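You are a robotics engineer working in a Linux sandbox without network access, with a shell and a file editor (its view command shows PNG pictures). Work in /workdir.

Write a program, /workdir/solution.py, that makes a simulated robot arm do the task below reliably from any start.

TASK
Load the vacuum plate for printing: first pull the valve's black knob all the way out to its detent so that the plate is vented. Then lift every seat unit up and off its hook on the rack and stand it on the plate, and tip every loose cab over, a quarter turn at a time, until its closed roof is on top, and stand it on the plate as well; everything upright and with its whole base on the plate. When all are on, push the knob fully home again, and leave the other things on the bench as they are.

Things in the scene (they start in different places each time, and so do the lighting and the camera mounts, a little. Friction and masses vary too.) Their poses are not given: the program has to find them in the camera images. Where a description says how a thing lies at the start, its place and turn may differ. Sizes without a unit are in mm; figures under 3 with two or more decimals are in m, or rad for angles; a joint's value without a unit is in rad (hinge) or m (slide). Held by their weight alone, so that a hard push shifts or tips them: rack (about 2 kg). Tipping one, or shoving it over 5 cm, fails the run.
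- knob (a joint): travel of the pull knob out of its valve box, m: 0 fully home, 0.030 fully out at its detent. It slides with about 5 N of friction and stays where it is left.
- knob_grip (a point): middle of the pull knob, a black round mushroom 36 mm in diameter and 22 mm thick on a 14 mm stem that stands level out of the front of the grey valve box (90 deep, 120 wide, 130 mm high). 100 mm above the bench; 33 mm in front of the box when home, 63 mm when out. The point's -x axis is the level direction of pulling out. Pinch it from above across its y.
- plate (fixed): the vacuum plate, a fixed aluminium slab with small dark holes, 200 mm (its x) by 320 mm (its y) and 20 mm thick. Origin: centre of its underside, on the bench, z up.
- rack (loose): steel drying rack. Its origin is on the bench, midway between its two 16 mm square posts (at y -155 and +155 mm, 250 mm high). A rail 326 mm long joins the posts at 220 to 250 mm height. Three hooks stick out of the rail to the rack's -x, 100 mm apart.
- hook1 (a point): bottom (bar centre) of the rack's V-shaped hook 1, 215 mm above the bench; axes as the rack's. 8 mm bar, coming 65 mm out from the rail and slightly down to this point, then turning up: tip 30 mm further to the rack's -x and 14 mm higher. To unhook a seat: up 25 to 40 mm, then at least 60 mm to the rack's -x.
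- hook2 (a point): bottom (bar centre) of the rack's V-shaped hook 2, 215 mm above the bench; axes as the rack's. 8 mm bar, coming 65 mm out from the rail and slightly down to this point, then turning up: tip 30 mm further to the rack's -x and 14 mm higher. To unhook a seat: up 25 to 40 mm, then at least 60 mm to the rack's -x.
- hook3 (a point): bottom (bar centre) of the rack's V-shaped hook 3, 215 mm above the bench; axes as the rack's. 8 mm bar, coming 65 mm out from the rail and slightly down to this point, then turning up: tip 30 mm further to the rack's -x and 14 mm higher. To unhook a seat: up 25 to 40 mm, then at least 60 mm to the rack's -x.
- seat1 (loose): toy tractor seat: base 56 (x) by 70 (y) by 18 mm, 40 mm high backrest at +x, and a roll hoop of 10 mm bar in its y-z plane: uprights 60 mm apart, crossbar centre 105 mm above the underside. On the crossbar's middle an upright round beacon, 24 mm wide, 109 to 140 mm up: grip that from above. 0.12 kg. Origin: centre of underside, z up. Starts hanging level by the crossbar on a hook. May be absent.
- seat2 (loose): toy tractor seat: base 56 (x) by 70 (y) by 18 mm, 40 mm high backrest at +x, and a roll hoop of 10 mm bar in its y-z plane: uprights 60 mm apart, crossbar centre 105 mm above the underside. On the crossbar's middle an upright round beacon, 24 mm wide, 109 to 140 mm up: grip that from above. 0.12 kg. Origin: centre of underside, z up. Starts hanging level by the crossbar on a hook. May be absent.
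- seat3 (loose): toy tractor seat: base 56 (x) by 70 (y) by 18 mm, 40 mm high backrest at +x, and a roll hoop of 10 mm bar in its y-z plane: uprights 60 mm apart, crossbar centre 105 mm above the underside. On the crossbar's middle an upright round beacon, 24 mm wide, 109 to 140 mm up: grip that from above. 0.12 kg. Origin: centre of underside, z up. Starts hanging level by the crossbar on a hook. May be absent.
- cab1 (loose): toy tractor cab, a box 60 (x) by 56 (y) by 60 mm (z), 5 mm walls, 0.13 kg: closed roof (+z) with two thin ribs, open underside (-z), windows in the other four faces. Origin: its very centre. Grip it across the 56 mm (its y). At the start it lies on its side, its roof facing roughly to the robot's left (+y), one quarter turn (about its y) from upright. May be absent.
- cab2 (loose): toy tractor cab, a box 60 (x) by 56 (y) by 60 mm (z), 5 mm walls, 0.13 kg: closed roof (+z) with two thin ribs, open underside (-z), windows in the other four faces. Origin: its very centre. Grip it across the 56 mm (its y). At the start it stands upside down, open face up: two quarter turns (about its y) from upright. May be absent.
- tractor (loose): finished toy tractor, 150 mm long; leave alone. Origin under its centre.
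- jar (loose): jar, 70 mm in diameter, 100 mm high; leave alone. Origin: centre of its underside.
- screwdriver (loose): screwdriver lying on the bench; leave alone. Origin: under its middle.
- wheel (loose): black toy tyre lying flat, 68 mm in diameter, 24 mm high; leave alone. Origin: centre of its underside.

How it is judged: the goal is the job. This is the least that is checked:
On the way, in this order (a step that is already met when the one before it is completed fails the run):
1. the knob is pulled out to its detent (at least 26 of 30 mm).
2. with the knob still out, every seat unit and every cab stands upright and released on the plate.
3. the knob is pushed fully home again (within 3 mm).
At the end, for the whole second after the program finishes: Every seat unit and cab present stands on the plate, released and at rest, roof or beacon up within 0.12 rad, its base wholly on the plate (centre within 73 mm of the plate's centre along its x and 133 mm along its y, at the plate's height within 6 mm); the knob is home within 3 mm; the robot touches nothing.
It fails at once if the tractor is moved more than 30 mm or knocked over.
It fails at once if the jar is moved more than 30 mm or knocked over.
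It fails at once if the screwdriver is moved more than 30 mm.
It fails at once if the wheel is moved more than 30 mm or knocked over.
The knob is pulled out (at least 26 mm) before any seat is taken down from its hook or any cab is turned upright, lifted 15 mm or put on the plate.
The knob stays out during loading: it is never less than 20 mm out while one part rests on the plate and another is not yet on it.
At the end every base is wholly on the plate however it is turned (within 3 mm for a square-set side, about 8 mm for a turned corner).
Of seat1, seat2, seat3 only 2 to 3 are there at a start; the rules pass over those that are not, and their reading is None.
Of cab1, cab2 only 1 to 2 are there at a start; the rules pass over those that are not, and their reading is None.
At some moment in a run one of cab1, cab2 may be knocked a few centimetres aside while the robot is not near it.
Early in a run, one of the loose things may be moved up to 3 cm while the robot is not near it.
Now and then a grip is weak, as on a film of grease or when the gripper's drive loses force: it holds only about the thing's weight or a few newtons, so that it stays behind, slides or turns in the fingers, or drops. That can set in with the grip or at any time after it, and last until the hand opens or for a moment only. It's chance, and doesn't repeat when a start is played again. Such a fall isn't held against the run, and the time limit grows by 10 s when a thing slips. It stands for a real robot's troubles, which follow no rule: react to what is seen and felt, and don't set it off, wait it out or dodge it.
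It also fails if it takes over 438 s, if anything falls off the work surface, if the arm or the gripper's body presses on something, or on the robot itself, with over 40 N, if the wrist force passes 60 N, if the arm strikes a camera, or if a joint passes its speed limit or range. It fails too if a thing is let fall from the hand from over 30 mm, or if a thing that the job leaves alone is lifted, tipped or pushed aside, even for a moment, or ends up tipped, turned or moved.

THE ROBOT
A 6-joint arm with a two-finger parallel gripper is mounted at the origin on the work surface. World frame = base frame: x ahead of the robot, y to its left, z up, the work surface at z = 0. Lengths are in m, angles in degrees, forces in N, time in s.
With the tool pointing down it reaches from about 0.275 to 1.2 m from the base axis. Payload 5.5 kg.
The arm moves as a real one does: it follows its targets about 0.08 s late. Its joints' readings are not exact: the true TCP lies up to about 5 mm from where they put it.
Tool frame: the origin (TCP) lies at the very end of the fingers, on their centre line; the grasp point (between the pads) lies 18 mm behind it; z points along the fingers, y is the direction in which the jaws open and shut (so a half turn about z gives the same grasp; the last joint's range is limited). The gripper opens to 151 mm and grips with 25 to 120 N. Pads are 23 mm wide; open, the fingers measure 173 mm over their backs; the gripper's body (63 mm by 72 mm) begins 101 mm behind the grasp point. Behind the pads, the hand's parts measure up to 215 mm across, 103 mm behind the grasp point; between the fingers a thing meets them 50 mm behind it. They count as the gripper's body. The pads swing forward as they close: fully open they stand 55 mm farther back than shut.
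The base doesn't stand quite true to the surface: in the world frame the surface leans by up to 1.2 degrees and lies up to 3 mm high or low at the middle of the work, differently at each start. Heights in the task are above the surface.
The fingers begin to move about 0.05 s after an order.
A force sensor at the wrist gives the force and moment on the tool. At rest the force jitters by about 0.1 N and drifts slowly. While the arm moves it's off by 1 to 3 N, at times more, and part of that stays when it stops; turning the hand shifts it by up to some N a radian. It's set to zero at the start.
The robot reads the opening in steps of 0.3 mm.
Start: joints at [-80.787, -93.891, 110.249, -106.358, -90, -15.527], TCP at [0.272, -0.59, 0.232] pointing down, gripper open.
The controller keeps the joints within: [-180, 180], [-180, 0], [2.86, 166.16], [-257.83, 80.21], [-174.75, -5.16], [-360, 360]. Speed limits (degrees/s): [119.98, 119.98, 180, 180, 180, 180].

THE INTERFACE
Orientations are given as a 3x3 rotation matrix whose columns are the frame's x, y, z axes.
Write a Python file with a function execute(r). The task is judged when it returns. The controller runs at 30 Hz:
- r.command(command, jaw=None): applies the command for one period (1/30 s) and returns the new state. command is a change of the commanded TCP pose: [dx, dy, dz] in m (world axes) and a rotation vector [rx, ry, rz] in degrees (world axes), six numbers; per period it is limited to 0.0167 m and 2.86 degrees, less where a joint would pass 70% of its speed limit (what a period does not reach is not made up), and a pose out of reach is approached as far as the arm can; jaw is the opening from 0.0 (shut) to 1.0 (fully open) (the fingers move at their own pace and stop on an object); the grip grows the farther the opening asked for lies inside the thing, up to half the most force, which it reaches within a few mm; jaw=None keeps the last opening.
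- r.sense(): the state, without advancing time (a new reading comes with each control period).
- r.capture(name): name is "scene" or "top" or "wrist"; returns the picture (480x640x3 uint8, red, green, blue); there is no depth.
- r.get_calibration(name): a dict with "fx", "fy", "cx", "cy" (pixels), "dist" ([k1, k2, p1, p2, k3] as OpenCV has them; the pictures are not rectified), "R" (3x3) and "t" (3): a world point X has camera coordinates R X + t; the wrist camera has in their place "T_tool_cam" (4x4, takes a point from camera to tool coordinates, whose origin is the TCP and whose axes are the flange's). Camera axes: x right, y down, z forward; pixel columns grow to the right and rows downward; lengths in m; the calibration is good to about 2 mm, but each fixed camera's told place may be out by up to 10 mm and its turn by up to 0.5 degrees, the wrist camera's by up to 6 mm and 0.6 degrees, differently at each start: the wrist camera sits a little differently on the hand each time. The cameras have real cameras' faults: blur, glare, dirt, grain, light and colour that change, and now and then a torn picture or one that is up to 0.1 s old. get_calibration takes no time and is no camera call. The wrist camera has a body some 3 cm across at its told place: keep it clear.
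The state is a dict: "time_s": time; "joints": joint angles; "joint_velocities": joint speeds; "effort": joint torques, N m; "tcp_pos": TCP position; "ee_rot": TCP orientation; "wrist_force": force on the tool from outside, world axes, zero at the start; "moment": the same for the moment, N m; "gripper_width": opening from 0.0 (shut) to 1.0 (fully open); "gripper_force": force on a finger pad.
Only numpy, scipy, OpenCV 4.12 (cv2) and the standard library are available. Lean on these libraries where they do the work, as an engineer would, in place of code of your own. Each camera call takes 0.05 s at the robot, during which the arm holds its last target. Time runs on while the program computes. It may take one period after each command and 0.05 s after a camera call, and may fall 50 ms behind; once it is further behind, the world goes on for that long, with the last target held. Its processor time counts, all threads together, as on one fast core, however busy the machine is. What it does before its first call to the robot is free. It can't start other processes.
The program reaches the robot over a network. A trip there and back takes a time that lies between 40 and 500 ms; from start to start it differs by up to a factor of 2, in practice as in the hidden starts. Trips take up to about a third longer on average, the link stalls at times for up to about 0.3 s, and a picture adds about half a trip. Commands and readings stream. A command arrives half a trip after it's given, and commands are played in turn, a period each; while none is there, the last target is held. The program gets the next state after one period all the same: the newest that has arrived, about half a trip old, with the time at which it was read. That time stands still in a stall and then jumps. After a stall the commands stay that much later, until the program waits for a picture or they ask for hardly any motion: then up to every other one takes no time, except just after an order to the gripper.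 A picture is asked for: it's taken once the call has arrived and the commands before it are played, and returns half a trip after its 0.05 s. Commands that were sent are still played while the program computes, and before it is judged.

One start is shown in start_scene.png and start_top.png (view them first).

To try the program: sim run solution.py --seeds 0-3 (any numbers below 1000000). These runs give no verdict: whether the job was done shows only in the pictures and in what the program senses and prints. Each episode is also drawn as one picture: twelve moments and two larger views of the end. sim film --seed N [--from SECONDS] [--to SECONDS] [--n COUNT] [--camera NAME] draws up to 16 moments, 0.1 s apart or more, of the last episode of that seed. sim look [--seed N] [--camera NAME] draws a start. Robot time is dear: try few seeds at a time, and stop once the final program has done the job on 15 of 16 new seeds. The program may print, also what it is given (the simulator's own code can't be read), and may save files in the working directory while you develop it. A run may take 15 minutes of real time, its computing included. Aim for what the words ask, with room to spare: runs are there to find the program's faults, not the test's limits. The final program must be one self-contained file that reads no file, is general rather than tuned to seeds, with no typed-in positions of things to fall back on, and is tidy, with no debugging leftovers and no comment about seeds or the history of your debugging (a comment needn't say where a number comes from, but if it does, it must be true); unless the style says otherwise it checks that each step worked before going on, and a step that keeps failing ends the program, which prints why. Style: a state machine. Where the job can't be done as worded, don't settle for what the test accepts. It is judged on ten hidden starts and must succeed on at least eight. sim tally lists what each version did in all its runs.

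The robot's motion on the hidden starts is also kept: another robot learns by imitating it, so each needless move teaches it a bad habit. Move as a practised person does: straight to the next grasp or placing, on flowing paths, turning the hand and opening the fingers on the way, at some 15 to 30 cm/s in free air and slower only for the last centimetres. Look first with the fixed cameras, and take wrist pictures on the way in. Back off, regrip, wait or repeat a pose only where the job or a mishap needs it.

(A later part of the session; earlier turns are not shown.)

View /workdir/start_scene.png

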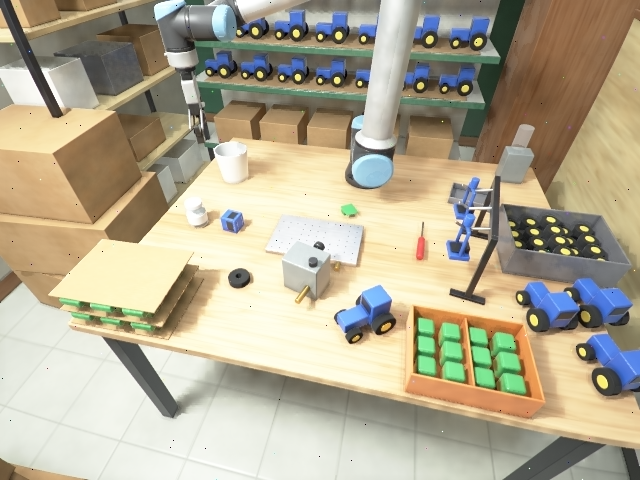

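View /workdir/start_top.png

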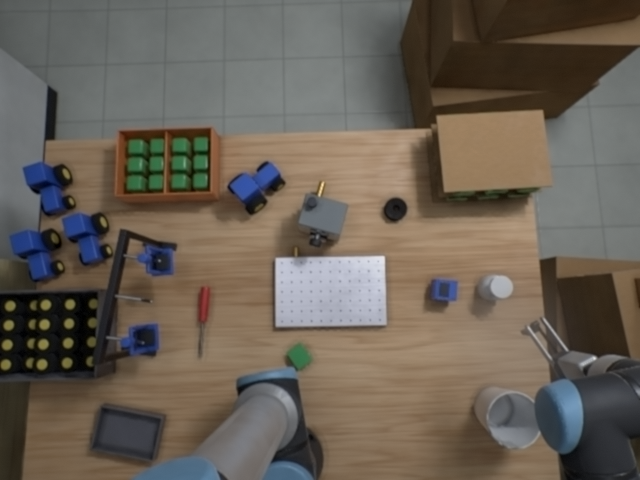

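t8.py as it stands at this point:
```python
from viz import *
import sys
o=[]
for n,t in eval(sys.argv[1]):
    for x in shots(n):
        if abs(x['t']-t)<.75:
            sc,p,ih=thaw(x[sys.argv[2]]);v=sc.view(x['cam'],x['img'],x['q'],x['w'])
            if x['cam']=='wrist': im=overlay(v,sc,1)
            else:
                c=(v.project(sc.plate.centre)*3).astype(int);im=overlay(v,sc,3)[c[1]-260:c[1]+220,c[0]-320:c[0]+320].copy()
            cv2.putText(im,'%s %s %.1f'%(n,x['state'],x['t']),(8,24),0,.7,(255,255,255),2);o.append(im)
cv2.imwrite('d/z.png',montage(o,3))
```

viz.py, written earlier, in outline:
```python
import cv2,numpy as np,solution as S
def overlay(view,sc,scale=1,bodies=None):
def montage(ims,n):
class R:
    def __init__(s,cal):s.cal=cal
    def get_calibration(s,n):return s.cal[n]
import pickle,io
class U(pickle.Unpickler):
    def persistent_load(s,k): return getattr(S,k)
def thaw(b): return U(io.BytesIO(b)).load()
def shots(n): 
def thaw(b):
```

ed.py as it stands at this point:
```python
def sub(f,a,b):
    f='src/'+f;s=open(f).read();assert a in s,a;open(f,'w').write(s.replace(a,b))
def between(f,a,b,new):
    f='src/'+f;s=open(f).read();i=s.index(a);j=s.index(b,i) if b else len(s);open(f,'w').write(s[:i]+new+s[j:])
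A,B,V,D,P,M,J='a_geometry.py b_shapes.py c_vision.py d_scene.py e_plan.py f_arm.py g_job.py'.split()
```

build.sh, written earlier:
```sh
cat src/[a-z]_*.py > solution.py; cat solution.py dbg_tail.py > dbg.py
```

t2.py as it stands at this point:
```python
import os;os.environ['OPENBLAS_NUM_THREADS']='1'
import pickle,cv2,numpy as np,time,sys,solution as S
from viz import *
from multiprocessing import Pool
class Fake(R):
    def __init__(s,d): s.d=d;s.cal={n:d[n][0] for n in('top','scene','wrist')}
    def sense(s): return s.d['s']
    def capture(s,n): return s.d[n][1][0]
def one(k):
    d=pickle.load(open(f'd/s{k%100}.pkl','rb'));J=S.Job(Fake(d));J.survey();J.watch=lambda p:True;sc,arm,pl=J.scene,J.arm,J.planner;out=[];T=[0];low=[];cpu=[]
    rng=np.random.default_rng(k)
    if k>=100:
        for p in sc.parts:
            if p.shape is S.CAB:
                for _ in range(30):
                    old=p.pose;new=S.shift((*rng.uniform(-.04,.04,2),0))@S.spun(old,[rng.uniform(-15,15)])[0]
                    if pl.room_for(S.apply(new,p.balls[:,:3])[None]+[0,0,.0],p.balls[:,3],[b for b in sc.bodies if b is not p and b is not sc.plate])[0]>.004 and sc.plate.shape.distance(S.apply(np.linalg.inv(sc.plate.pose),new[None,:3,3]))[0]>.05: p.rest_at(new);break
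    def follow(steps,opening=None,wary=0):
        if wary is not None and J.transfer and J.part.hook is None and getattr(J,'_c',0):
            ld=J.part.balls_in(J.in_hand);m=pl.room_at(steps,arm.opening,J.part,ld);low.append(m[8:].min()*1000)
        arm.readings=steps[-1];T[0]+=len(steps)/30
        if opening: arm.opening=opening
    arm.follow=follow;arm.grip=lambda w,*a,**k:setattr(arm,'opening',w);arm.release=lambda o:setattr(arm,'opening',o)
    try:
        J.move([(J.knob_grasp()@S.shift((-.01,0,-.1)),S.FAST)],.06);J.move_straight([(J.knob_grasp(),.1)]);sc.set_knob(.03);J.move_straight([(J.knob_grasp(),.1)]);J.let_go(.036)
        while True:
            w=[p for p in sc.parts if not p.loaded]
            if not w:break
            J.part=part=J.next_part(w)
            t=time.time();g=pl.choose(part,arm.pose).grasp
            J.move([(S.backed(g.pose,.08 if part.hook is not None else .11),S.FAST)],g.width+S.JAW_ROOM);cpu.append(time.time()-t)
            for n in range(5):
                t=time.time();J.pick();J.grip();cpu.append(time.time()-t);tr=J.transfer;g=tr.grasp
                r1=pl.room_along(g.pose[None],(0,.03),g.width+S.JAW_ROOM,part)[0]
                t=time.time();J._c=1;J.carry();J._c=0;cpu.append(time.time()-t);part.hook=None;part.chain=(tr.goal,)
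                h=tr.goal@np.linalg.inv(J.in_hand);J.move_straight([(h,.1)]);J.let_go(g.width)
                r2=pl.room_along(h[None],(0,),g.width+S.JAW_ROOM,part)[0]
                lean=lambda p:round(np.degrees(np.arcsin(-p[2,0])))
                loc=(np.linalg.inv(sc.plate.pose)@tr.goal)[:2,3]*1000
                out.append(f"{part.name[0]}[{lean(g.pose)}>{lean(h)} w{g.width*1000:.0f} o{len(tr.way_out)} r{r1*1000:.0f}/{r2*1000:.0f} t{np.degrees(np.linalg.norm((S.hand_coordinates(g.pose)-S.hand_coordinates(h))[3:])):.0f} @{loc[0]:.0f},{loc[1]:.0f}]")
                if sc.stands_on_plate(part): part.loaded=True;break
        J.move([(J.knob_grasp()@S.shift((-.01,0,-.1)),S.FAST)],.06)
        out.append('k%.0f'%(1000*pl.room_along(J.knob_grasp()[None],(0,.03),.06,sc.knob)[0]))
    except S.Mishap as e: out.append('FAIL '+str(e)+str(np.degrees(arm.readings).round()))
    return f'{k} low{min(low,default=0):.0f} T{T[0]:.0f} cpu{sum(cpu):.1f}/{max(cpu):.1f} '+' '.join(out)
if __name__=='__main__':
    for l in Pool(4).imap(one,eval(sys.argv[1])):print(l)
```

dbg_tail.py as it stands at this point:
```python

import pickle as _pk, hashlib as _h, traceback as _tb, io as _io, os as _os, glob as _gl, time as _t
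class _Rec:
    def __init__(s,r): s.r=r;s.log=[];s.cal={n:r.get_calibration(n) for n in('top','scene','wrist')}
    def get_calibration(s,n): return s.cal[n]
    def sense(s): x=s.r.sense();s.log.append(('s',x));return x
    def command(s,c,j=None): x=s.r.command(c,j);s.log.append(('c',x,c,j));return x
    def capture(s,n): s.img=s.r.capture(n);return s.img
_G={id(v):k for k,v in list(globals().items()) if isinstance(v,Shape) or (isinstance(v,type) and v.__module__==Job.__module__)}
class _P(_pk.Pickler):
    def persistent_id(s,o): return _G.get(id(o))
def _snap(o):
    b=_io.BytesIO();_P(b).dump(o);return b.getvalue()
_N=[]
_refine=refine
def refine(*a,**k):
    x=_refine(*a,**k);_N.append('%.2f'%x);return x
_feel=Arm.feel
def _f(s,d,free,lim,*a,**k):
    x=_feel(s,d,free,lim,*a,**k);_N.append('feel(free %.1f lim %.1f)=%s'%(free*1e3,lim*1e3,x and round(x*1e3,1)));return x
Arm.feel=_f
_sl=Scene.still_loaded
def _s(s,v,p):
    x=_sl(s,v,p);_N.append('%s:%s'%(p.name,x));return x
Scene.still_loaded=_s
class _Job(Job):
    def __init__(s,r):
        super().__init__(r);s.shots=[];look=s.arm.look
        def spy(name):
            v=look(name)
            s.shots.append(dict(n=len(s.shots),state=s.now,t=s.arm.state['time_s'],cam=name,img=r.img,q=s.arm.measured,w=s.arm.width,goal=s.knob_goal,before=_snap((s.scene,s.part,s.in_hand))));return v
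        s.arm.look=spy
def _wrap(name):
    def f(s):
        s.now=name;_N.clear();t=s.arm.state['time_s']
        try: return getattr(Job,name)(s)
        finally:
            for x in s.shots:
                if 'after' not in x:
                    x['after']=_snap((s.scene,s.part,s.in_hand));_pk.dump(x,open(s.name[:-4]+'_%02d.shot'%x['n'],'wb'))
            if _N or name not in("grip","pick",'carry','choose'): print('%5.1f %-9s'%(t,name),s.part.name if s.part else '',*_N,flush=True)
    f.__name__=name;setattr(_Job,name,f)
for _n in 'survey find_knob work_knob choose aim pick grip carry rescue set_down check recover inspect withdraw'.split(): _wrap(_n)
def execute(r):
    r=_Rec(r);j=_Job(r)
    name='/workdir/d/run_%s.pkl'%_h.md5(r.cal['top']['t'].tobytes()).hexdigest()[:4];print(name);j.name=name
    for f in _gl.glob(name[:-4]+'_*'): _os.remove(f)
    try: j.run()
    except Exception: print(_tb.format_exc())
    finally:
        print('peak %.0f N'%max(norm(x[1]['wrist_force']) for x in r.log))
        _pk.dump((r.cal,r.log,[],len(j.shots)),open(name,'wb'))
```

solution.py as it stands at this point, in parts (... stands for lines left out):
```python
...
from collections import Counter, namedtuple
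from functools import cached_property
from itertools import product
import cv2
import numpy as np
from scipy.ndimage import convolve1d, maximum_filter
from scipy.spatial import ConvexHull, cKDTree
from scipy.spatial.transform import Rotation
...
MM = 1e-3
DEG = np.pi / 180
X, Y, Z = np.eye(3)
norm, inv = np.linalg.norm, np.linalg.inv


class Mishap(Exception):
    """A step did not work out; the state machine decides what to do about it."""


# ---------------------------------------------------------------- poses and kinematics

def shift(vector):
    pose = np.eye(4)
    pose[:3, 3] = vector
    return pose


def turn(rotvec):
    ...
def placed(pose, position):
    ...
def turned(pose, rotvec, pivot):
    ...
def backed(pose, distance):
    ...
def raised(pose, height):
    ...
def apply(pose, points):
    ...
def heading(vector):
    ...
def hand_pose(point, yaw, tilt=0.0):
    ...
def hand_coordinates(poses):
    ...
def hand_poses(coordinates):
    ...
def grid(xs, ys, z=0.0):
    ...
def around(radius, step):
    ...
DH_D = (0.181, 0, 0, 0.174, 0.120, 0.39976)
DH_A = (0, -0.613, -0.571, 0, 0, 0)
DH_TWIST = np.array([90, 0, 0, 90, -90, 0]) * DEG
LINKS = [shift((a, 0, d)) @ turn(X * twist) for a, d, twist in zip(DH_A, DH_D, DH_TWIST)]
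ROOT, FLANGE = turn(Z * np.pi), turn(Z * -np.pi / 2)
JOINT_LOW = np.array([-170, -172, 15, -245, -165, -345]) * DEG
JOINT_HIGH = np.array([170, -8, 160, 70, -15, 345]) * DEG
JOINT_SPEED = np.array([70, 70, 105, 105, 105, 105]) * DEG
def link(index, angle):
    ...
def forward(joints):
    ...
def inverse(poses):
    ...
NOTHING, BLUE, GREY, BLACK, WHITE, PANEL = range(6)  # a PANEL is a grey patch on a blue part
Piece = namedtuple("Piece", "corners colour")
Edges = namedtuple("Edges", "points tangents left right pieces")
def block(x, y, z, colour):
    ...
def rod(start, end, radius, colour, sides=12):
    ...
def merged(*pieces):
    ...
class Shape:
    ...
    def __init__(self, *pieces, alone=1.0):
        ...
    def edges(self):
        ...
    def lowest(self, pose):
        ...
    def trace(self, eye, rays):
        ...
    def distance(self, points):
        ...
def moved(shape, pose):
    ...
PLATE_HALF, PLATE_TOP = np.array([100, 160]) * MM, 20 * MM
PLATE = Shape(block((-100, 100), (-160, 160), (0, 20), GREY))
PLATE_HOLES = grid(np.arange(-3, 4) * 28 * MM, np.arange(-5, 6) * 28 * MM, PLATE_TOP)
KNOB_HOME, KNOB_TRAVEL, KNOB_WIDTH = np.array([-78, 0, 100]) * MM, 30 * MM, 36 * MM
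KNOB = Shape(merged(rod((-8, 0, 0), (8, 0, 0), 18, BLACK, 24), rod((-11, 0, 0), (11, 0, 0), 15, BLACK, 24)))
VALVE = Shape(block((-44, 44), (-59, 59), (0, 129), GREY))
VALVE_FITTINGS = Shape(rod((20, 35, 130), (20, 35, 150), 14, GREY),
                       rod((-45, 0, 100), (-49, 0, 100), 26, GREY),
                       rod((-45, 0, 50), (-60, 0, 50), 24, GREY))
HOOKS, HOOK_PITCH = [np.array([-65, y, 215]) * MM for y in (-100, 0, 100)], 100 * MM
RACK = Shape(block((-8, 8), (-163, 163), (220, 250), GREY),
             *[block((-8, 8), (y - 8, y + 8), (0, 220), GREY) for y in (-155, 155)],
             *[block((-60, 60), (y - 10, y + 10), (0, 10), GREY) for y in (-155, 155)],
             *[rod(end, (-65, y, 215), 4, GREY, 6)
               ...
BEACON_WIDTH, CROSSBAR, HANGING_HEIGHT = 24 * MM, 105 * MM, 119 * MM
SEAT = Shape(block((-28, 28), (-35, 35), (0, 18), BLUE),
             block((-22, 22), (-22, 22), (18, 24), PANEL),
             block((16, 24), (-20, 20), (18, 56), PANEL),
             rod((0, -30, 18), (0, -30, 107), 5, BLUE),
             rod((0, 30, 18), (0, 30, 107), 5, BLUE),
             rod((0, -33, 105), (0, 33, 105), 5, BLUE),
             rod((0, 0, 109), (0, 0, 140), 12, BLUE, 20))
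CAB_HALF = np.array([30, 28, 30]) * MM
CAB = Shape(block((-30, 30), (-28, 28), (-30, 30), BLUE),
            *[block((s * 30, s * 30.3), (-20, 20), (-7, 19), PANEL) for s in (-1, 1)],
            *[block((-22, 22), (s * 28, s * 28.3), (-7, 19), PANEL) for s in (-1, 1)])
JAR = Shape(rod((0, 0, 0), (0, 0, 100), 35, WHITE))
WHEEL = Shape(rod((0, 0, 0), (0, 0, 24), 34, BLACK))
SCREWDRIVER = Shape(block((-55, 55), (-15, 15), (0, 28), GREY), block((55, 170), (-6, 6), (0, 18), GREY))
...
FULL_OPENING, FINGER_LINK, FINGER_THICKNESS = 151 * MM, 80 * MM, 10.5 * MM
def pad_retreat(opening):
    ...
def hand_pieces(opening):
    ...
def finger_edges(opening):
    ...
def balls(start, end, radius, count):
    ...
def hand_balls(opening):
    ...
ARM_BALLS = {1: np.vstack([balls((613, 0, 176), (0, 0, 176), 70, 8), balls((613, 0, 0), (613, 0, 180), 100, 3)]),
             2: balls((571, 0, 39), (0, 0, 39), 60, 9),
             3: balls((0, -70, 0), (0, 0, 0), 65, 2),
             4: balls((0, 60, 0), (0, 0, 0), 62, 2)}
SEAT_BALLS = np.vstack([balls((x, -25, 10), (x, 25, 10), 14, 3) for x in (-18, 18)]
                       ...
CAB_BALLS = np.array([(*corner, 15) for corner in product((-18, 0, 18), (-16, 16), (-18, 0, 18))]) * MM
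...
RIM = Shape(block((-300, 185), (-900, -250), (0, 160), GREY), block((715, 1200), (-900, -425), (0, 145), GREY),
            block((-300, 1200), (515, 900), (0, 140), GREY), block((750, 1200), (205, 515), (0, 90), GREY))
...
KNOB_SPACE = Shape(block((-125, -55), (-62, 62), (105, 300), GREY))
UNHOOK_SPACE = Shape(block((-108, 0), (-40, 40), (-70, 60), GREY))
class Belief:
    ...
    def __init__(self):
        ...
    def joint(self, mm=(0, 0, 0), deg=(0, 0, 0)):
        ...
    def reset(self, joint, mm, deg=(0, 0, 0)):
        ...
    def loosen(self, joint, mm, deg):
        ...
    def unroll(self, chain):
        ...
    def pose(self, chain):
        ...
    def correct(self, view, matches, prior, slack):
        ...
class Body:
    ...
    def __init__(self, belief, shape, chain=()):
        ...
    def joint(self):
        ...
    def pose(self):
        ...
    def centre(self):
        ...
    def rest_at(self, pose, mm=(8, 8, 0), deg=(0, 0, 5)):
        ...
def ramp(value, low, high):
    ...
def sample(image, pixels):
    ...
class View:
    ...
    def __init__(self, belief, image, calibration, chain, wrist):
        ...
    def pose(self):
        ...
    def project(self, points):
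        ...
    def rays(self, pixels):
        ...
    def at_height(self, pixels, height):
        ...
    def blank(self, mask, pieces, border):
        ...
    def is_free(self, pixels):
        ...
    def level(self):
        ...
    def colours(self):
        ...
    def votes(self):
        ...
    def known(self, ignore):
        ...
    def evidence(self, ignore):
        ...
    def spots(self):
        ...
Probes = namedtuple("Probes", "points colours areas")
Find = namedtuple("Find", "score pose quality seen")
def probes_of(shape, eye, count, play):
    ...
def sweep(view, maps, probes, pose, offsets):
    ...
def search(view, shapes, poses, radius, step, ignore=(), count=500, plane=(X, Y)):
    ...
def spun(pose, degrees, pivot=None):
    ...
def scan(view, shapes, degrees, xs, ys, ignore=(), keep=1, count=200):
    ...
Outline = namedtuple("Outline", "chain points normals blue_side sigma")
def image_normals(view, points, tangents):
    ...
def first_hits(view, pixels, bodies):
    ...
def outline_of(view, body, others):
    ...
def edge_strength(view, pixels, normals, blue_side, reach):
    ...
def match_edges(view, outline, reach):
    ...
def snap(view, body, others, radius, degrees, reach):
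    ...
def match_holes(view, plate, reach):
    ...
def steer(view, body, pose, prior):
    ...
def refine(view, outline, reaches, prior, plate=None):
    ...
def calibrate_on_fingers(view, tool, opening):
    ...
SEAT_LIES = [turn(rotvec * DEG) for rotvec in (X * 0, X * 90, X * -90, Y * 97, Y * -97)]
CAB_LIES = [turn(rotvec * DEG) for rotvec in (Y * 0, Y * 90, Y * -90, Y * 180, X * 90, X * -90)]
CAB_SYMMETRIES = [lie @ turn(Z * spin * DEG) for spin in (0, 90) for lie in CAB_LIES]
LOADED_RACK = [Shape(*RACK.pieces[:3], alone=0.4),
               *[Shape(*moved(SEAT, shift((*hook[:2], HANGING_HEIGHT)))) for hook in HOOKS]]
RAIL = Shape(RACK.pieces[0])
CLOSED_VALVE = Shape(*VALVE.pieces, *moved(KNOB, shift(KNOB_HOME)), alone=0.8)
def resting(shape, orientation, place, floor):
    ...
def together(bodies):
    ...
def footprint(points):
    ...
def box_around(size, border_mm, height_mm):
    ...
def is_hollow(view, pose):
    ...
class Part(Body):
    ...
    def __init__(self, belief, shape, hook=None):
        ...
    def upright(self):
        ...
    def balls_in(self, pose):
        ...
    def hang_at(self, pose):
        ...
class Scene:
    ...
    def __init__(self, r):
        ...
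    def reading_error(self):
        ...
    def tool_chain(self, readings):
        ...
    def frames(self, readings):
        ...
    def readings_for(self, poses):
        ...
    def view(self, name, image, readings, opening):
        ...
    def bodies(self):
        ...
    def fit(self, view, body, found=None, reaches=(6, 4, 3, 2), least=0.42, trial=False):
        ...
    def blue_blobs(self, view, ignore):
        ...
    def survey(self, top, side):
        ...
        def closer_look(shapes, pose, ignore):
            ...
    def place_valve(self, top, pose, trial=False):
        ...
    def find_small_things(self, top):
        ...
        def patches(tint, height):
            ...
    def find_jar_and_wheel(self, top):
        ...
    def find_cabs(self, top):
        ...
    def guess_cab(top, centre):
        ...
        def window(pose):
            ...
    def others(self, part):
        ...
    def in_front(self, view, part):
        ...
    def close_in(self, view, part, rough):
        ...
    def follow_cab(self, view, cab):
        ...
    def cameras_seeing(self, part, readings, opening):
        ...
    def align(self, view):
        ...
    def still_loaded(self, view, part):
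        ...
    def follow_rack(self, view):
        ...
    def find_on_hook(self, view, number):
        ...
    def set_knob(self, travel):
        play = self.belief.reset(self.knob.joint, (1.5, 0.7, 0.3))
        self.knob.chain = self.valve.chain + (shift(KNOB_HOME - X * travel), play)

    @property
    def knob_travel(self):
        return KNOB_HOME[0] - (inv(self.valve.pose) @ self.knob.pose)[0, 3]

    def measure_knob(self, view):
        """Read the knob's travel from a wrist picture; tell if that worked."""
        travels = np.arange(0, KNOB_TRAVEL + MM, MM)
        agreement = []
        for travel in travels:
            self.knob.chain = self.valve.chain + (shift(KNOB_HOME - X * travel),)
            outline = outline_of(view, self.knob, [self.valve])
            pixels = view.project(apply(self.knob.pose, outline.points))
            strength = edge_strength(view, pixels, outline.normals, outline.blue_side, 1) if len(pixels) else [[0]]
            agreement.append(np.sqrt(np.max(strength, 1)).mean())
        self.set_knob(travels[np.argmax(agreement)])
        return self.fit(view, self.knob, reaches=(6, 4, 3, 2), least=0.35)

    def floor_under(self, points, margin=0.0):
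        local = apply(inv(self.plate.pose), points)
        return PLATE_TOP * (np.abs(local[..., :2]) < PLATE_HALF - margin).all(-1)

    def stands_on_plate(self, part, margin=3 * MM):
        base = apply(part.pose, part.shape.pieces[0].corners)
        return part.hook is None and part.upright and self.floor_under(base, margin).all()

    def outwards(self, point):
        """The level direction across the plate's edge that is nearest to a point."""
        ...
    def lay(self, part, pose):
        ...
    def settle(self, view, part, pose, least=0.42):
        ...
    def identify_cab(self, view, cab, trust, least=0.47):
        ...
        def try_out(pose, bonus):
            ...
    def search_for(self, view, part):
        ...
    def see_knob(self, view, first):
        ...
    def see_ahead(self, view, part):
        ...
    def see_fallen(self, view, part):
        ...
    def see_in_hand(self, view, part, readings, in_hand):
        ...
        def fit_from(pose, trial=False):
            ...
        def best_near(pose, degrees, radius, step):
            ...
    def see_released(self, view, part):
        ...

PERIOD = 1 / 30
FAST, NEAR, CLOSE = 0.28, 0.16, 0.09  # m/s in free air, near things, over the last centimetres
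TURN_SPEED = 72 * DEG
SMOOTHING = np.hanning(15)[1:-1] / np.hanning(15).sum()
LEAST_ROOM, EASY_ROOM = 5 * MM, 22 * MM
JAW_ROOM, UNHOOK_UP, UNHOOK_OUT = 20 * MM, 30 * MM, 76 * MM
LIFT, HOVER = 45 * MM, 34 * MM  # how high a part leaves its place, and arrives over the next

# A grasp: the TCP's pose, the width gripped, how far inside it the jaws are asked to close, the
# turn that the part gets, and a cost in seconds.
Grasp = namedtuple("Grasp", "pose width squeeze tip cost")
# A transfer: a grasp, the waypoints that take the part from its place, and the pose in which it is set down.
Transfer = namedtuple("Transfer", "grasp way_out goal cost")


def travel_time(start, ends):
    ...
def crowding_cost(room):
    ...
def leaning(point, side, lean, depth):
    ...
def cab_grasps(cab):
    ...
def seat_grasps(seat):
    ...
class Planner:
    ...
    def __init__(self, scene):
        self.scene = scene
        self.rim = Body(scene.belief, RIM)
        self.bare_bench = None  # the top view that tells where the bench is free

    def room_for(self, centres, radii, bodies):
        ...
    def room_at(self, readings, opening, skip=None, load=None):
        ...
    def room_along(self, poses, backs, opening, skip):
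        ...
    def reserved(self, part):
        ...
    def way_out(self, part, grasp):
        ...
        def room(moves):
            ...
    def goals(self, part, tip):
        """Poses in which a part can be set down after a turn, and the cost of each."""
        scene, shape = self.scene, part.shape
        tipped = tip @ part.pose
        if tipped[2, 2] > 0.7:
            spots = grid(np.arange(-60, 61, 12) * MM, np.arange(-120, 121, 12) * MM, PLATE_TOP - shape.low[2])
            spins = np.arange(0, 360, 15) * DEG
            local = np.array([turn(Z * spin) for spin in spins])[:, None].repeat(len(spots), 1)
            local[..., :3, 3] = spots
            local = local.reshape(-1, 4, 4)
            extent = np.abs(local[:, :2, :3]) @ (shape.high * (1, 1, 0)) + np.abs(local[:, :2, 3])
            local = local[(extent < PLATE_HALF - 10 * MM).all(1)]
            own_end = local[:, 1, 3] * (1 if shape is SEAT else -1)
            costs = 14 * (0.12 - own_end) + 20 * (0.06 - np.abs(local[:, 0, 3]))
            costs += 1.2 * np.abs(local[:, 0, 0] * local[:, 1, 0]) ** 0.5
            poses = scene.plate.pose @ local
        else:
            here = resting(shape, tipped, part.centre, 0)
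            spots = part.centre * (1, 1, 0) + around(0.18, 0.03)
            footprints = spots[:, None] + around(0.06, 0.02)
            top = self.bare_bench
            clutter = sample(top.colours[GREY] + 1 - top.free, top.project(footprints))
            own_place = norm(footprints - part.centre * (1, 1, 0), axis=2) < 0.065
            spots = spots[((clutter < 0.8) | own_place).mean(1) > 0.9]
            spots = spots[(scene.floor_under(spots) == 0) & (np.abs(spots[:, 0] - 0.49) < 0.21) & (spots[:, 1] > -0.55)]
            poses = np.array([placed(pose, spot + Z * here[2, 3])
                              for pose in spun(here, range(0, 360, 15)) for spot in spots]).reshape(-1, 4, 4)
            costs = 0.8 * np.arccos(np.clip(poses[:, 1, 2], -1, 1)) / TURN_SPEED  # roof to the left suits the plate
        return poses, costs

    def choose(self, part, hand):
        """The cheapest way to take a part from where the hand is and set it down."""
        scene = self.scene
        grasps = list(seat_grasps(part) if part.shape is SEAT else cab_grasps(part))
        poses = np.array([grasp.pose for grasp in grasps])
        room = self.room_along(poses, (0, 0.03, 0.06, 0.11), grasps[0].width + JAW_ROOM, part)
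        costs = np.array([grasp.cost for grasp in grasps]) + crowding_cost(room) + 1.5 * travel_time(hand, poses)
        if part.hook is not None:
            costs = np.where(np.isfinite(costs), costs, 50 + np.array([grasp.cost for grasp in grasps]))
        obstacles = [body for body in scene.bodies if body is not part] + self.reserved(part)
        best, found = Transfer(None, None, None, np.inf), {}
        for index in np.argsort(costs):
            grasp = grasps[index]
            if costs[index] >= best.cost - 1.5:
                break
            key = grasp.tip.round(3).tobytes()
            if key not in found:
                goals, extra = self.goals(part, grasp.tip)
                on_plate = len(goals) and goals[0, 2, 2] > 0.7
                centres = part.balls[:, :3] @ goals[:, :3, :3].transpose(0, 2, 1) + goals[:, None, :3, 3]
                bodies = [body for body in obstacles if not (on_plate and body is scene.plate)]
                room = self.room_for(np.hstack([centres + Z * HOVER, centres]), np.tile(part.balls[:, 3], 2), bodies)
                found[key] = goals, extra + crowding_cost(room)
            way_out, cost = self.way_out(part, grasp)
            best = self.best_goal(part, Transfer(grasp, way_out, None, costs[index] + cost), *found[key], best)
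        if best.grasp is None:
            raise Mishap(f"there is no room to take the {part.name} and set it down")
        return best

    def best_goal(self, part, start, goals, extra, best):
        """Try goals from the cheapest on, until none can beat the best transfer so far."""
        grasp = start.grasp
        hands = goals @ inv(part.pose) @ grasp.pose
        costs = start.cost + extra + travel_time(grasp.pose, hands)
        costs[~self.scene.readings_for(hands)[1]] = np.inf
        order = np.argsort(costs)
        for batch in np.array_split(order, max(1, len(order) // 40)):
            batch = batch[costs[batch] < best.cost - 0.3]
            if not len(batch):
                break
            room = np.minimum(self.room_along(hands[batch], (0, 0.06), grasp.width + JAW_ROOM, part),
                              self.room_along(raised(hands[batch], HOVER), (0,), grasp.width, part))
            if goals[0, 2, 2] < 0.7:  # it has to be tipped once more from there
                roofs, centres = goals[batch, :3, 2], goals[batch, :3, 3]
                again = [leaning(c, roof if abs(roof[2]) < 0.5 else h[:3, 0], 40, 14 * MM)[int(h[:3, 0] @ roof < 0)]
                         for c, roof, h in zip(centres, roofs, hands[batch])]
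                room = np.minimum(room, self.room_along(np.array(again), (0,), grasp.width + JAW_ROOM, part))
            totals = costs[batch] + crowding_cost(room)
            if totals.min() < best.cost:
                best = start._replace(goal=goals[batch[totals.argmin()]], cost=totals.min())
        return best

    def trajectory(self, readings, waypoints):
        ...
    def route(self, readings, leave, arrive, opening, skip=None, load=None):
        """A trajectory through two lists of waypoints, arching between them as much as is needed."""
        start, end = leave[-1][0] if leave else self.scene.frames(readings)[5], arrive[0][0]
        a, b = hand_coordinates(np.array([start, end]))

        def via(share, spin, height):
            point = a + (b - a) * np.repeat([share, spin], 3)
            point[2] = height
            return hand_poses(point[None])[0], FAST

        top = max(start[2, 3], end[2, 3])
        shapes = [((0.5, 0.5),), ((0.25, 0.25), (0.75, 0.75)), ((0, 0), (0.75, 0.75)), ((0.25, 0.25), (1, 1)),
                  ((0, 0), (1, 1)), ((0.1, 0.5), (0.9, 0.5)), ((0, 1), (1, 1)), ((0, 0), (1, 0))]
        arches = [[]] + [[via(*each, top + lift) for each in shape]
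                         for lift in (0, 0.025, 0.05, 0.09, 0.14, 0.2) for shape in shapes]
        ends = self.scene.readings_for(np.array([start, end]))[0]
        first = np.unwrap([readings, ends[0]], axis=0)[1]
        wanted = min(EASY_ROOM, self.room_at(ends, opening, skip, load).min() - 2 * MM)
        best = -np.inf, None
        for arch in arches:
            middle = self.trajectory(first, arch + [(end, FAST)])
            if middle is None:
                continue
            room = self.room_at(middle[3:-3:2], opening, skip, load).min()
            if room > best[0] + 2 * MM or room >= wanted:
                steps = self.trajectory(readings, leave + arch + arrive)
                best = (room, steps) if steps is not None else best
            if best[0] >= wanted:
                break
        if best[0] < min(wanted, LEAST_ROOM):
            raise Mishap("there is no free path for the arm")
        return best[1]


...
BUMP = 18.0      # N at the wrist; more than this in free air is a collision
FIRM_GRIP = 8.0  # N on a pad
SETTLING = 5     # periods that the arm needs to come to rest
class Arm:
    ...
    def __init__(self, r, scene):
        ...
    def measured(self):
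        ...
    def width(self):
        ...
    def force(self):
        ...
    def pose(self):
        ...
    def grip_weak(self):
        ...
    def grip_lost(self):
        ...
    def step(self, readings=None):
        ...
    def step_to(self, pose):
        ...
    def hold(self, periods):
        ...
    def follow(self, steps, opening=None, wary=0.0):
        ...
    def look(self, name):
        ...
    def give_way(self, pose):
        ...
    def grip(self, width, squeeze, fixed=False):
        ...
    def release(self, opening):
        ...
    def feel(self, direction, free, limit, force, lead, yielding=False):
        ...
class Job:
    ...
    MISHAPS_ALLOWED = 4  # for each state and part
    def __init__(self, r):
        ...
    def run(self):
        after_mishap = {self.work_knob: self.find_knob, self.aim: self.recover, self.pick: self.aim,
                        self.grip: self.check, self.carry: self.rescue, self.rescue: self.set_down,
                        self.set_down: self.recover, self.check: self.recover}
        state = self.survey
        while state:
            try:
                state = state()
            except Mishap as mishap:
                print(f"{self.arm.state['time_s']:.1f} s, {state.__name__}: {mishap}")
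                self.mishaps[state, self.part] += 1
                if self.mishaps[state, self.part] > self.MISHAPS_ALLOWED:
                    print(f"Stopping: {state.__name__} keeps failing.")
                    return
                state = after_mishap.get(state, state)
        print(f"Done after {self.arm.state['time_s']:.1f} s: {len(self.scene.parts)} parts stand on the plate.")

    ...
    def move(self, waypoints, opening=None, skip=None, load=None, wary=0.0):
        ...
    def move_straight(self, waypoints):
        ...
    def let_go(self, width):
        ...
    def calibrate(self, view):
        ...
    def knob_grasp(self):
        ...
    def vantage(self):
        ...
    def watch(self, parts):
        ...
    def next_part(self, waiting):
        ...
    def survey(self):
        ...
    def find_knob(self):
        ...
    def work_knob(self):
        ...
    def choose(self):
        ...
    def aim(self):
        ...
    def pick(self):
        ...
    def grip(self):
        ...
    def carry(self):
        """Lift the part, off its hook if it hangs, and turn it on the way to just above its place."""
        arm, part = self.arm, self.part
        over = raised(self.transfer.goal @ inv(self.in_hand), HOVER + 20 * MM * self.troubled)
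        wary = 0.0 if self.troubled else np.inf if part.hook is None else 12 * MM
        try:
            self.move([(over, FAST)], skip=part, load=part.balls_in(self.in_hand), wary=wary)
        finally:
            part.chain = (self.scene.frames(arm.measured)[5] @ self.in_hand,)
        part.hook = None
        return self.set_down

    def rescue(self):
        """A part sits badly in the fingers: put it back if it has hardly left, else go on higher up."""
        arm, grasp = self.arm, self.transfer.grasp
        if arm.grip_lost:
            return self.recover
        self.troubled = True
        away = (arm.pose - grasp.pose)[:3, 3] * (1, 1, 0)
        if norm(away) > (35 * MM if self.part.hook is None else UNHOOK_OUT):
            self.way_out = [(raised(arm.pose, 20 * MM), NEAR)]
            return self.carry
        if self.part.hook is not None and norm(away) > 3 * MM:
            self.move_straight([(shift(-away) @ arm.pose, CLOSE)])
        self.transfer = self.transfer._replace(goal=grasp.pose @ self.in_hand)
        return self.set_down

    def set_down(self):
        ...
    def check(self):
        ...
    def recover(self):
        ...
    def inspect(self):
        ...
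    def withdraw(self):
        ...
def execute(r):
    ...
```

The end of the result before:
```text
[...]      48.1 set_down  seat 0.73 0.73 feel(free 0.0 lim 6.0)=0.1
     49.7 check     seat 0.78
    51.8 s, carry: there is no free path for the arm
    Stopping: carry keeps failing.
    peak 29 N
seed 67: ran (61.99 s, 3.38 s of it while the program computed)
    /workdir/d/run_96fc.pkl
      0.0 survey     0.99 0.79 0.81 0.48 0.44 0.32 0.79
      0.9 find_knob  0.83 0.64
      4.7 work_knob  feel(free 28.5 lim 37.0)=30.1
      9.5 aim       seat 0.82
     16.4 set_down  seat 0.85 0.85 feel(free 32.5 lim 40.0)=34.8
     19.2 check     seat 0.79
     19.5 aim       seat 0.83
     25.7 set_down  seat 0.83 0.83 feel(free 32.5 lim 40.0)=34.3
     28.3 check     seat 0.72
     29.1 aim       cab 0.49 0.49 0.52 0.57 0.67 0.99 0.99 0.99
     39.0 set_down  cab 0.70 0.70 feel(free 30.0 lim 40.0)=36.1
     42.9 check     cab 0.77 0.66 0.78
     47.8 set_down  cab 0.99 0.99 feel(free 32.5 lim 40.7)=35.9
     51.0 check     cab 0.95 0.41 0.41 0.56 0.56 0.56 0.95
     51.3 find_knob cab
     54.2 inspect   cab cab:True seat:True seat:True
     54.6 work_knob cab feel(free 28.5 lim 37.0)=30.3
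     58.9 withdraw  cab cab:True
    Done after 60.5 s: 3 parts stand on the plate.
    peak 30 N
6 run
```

```bash
cd /workdir && python3 t3.py ce7b,117f,fa7c "x['state']=='find_knob' and x['t']<6"; cp d/z.png d/y.png; python3 t8.py "[('cf08',.3),('cf08',34.7),('cf08',37.6),('cf08',32)]" after; python3 - <<'E'
from viz import *
np.set_printoptions(precision=3,suppress=True,linewidth=200)
x=[x for x in shots('cf08') if x['state']=='aim'][-1];sc,p,_=thaw(x['after']);pl=S.Planner(sc)
tr=pl.choose(p,sc.frames(x['q'])[5]);ih=np.linalg.inv(tr.grasp.pose)@p.pose;ld=p.balls_in(ih)
a,b=S.hand_coordinates(np.array([tr.way_out[-1][0],S.raised(tr.goal@np.linalg.inv(ih),S.HOVER)]));print(tr.cost,S.hand_coordinates(tr.grasp.pose),a,b)
q,u=sc.readings_for(S.hand_poses(np.linspace(a,b,10)));print(np.c_[np.degrees(q),u,1000*pl.room_at(q,.024,p,ld)])
for lift in(.05,.1,.2):
  q,u=sc.readings_for(S.hand_poses(np.linspace(a,b,10)*[1,1,0,1,1,1]+[0,0,a[2]+lift,0,0,0]));print(u,1000*pl.room_at(q,.024,p,ld))
E
```

View /workdir/d/z.png

View /workdir/d/y.png

```text
ce7b   4.2 find_knob      (np.float64(0.37317818306447553), np.float64(-1.4)) [0.87, 0.37]  0.41s
117f   4.4 find_knob      (np.float64(0.4789663179823687), np.float64(5.6)) [0.78, 0.48]  0.36s
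fa7c   4.5 find_knob      (np.float64(0.7214479837512024), np.float64(-0.3)) [0.88, 0.72]  0.25s
3.373930665657581 [ 0.42   0.28   0.234  1.034  0.    -0.   ] [ 0.369  0.223  0.264  1.034  0.    -0.   ] [ 0.516  0.145  0.169 -0.039 -0.028  0.004]
[[   5.931 -119.231  124.238  -94.702  -89.368  -53.612    1.      18.827]
 [   4.332 -117.999  124.74   -96.51   -89.211  -48.381    1.       8.191]
 [   2.854 -116.679  125.184  -98.379  -89.076  -43.026    1.      -3.528]
 [   1.495 -115.273  125.566 -100.299  -88.965  -37.553    1.     -15.944]
 [   0.249 -113.786  125.884 -102.261  -88.884  -31.966    1.      -8.297]
 [  -0.888 -112.218  126.133 -104.254  -88.837  -26.27     1.      -3.942]
 [  -1.92  -110.574  126.308 -106.268  -88.826  -20.469    1.      -5.705]
 [  -2.854 -108.855  126.406 -108.287  -88.856  -14.57     1.     -14.297]
 [  -3.696 -107.067  126.42  -110.299  -88.928   -8.579    1.      -3.598]
 [  -4.45  -105.212  126.346 -112.286  -89.044   -2.503    1.      11.819]]
[ True  True  True  True  True  True  True  True  True  True] [13.893 11.356  8.946 13.289  7.709  3.751 -3.121 -5.22   2.77   5.827]
[ True  True  True  True  True  True  True  True  True  True] [20.738 20.667 15.414 16.03  14.801  6.63   8.29  10.981  7.611  9.813]
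[ True  True  True  True  True  True  True  True  True  True] [44. 44. 44. 44. 44. 44. 44. 44. 44. 44.]
```

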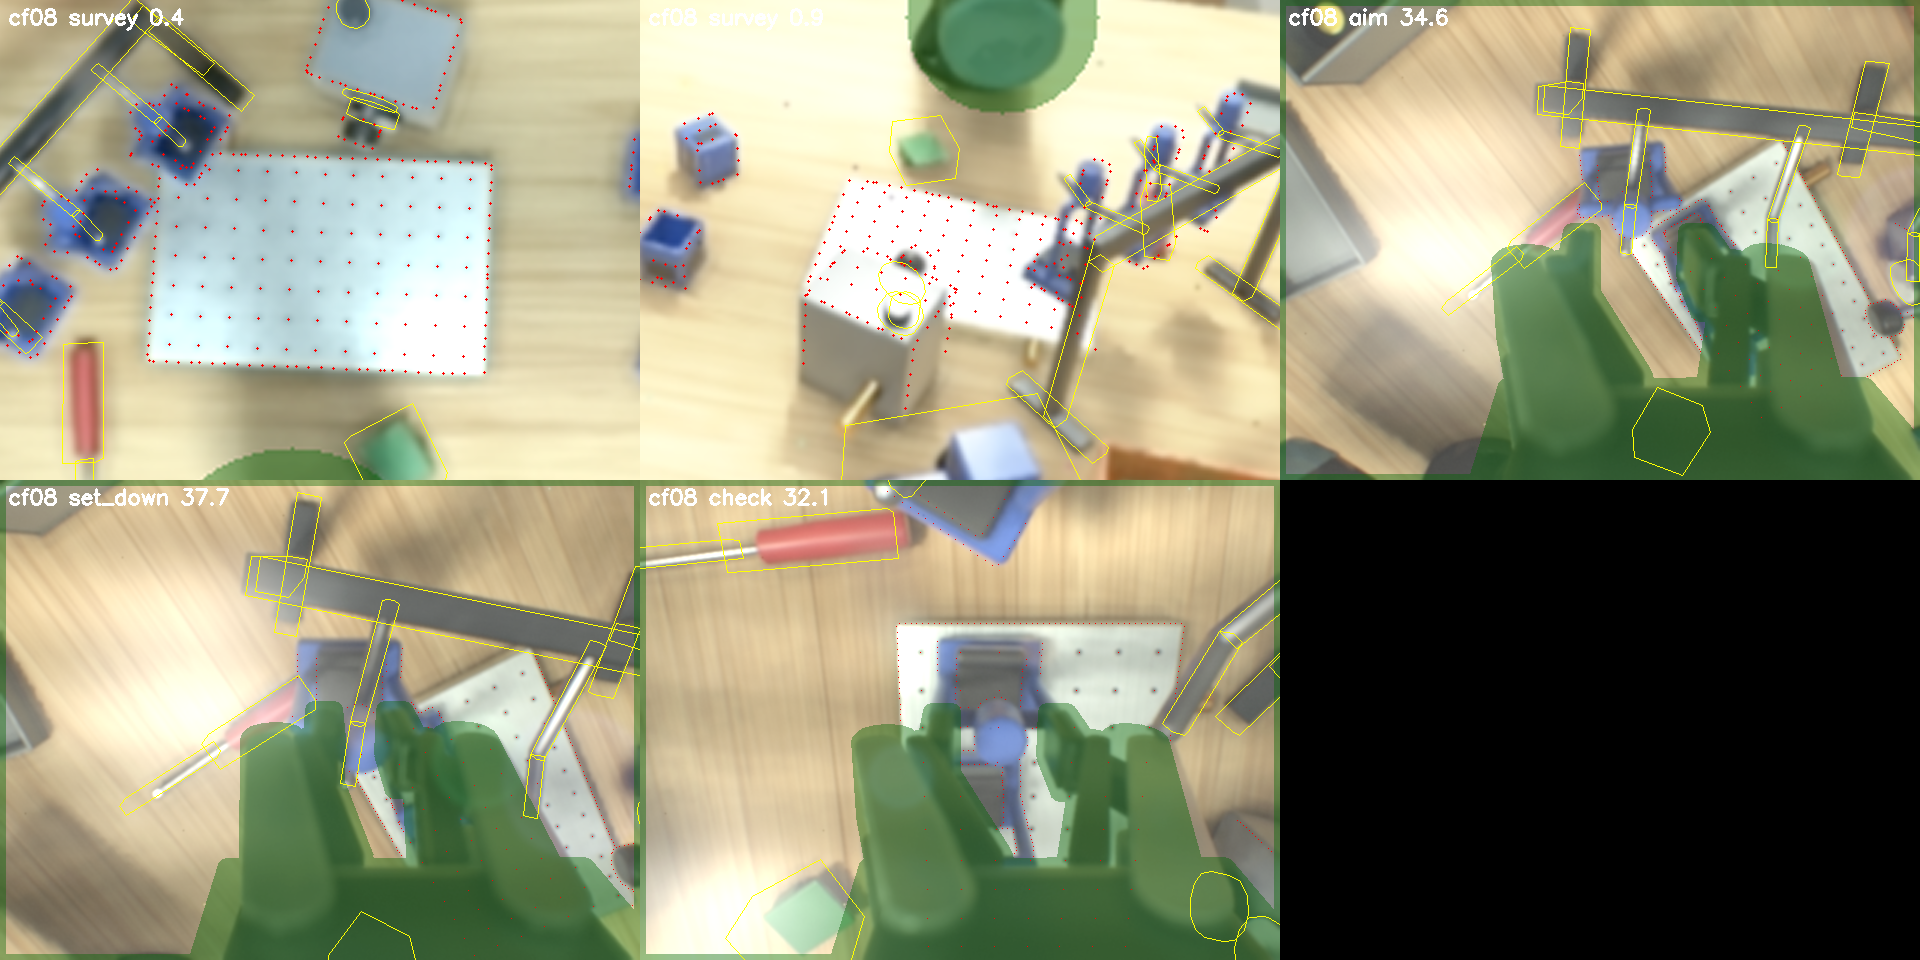

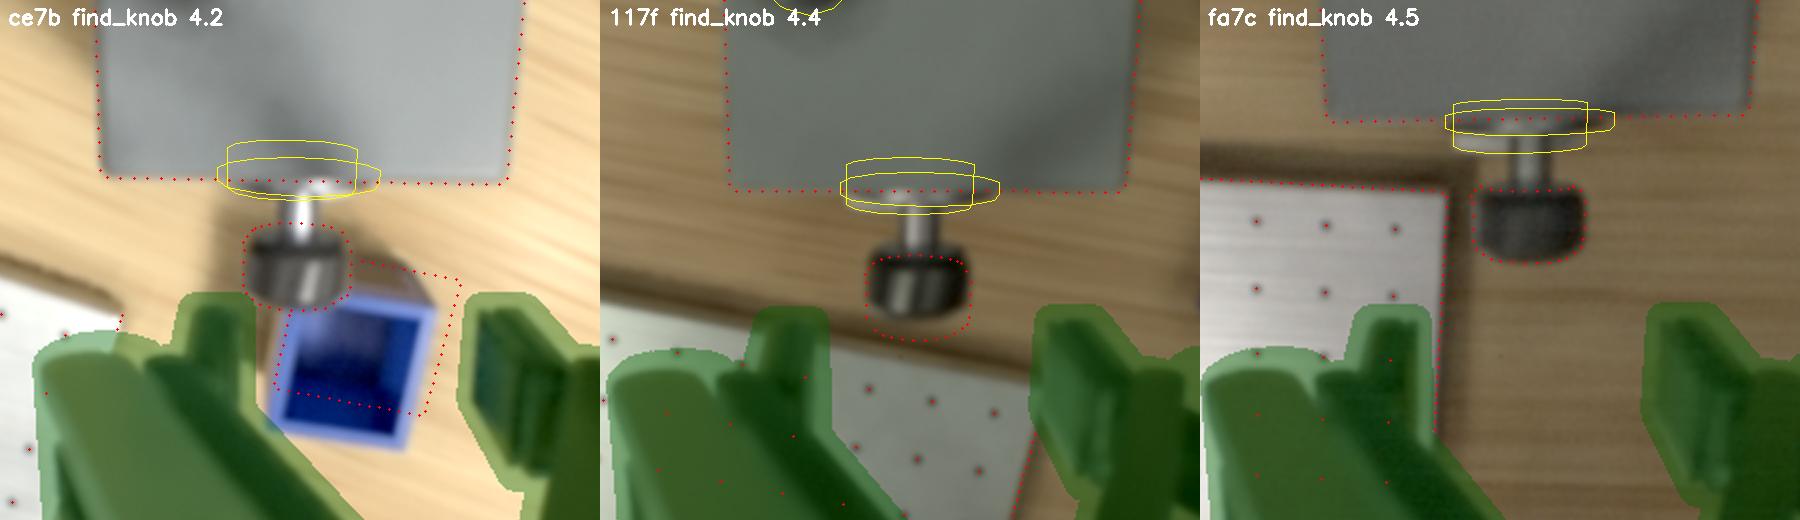

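```bash
cd /workdir && python3 - <<'E'
from ed import *
between(D,'    def measure_knob','    def floor_under','''    def measure_knob(self, view):
        """Read the knob's travel from where a wrist picture is dark inside its outline; tell if it shows."""
        travels, contrasts = np.arange(0, KNOB_TRAVEL + MM, MM), []
        for travel in travels:
            self.knob.chain = self.valve.chain + (shift(KNOB_HOME - X * travel),)
            pixels = view.project(apply(self.knob.pose, outline_of(view, self.knob, [self.valve]).points))
            if len(pixels) < 8:
                contrasts.append(0.0)
                continue
            outwards = pixels - view.project(self.knob.centre)
            outwards *= 3 / norm(outwards, axis=1, keepdims=True)
            outside, inside = sample(view.image, np.array([pixels + outwards, pixels - outwards])).sum(2) + 1
            contrasts.append(np.clip(np.log(outside / inside), -0.5, 0.5).mean())
        self.set_knob(travels[np.argmax(contrasts)])
        self.fit(view, self.knob, reaches=(4, 3, 2))
        return max(contrasts) > 0.1

''')
sub(A,'''

# ---------------------------------------------------------------- poses''','''

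class NoPath(Mishap):
    """The planner found no way for the arm; nothing has moved."""


# ---------------------------------------------------------------- poses''')
sub(P,'raise Mishap("there is no free path for the arm")','raise NoPath("there is no free path for the arm")')
sub(P,"        self.bare_bench = None  # the top view that tells where the bench is free\n","        self.bare_bench = None  # the top view that tells where the bench is free\n        self.barred = {}        # for each part, the places to which no path was found\n")
sub(P,"        return poses, costs\n","""        for place in self.barred.get(part, ()):
            costs[norm(poses[:, :3, 3] - place, axis=1) < 40 * MM] = np.inf
        return poses, costs
""")
sub(P,'''    def choose(self, part, hand):
        """The cheapest way to take a part from where the hand is and set it down."""
        scene = self.scene
        grasps = list(seat_grasps(part) if part.shape is SEAT else cab_grasps(part))
''','''    def choose(self, part, hand, grasps=None):
        """The cheapest way to take a part from where the hand is and set it down."""
        scene = self.scene
        grasps = grasps or list(seat_grasps(part) if part.shape is SEAT else cab_grasps(part))
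''')
sub(P,"""                room = self.room_for(np.hstack([centres + Z * HOVER, centres]), np.tile(part.balls[:, 3], 2), bodies)
""","""                room = np.min([self.room_for(centres + Z * up, part.balls[:, 3], bodies) for up in WAY_DOWN[part.shape]], 0)
""")
sub(P,"""            room = np.minimum(self.room_along(hands[batch], (0, 0.06), grasp.width + JAW_ROOM, part),
                              self.room_along(raised(hands[batch], HOVER), (0,), grasp.width, part))
""","""            opening = grasp.width + JAW_ROOM
            room = np.minimum(self.room_along(hands[batch], (0, 0.06), opening, part),
                              self.room_along(raised(hands[batch], WAY_DOWN[part.shape][-1]), (0,), opening, part))
""")
sub(P,"self.room_along(np.array(again), (0,), grasp.width + JAW_ROOM, part)","self.room_along(np.array(again), (0,), opening, part)")
sub(P,"over the next\n","over the next\nWAY_DOWN = {SEAT: (0, HOVER, 0.11), CAB: (0, HOVER)}  # heights over its place at which it needs room\n")
sub(P,"room = np.min([self.room_for(centres + Z * up, part.balls[:, 3], bodies) for up in WAY_DOWN[part.shape]], 0)\n                found[key] = goals, extra + crowding_cost(room)","rooms = [self.room_for(centres + Z * up, part.balls[:, 3], bodies) for up in WAY_DOWN[part.shape]]\n                found[key] = goals, extra + crowding_cost(np.min(rooms, 0))")
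sub(J,"""wary=wary)
        finally:""","""wary=wary)
        except NoPath:
            if self.troubled:
                raise
            return self.choose_again
        finally:""")
sub(J,"    def rescue(self):",'''    def choose_again(self):
        """There is no path to the chosen place: keep the grip and choose another."""
        self.planner.barred.setdefault(self.part, []).append(self.transfer.goal[:3, 3])
        self.transfer = self.planner.choose(self.part, self.arm.pose, [self.transfer.grasp])
        return self.carry

    def rescue(self):''')
sub(J,"""self.grip: self.check, self.carry: self.rescue, self.rescue: self.set_down,
                        self.set_down""","""self.grip: self.check, self.carry: self.rescue, self.choose_again: self.rescue,
                        self.rescue: self.set_down, self.set_down""")
E
sed -i 's/carry rescue/carry choose_again rescue/' dbg_tail.py
python3 - <<'E'
s=open('/workdir/t2.py').read()
s=s.replace("J._c=1;J.carry();J._c=0;","J._c=1;again(J,out);tr=J.transfer;J._c=0;").replace("def one(k):\n    d=pickle.load(open(f'd/s{k%100}.pkl','rb'));","""def again(J,out):
    while J.carry()==J.choose_again: out.append('AGAIN');J.choose_again()
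def load(k):
    if isinstance(k,int): return pickle.load(open(f'd/s{k%100}.pkl','rb'))
    sh=[pickle.load(open(f'd/run_{k}_0{i}.shot','rb')) for i in range(3)];cal,log,_,_=pickle.load(open(f'd/run_{k}.pkl','rb'))
    return dict({x['cam']:(cal[x['cam']],[x['img']]) for x in sh},s=log[0][1])
def one(k):
    d=load(k);name=k;k=k if isinstance(k,int) else 0;""").replace("return f'{k} low","return f'{name} low")
open('/workdir/t2.py','w').write(s)
E
sh build.sh; H=$(ls d/run_*_00.shot | cut -c7-10 | paste -sd,); python3 t3.py $H "x['state']=='find_knob'" | sed 's/np.float64//g' | cut -c1-80; python3 t2.py "list(range(36))+'$H'.split(',')" > d/t2.txt; grep "FAIL\|AGAIN\|^cf08\|^10 " d/t2.txt;  cut -d' ' -f3 d/t2.txt | tr '\n' ' '; cut -d' ' -f4 d/t2.txt | sort | tail -3
```

```text
027c   5.0 find_knob      (np.True_, (0.3)) [0.75, 0.58]  0.42s
04a5   4.3 find_knob      (np.True_, (1.1)) [0.75, 0.71]  0.35s
117f   4.4 find_knob      (np.True_, (-1.6)) [0.78, 0.68]  0.43s
117f  79.9 find_knob cab  (np.True_, (29.8)) [0.67] d0.0 up [ 0. -0.  1.] 0.16s
6bf1   4.2 find_knob      (np.True_, (-0.7)) [0.91, 0.53]  0.40s
6bf1  44.6 find_knob cab  (np.True_, (28.9)) [0.6] d0.0 up [ 0. -0.  1.] 0.16s
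918f   4.2 find_knob      (np.True_, (-0.0)) [0.8, 0.65]  0.36s
96fc   4.7 find_knob      (np.True_, (-0.2)) [0.83, 0.62]  0.37s
ce7b   4.2 find_knob      (np.True_, (0.0)) [0.87, 0.37]  0.24s
cf08   5.7 find_knob      (np.True_, (-1.4)) [0.72, 0.68]  0.35s
db44   4.4 find_knob      (np.True_, (-0.6)) [0.93, 0.69]  0.37s
db44  77.3 find_knob cab  (np.True_, (28.0)) [0.64] d0.0 up [-0.  0.  1.] 0.14s
db44  82.7 find_knob cab  (np.True_, (28.0)) [0.64] d0.0 up [ 0. -0.  1.] 0.08s
dcc3   4.8 find_knob      (np.True_, (0.5)) [0.77, 0.69]  0.23s
fa7c   4.5 find_knob      (np.True_, (-0.4)) [0.88, 0.75]  0.22s
fa7c  48.6 find_knob cab  (np.True_, (24.6)) [0.76] d0.0 up [ 0. -0.  1.] 0.15s
Still running in the background as job /tmp/bash_jobs.1000/92a3772608ff (pid 25043).
```

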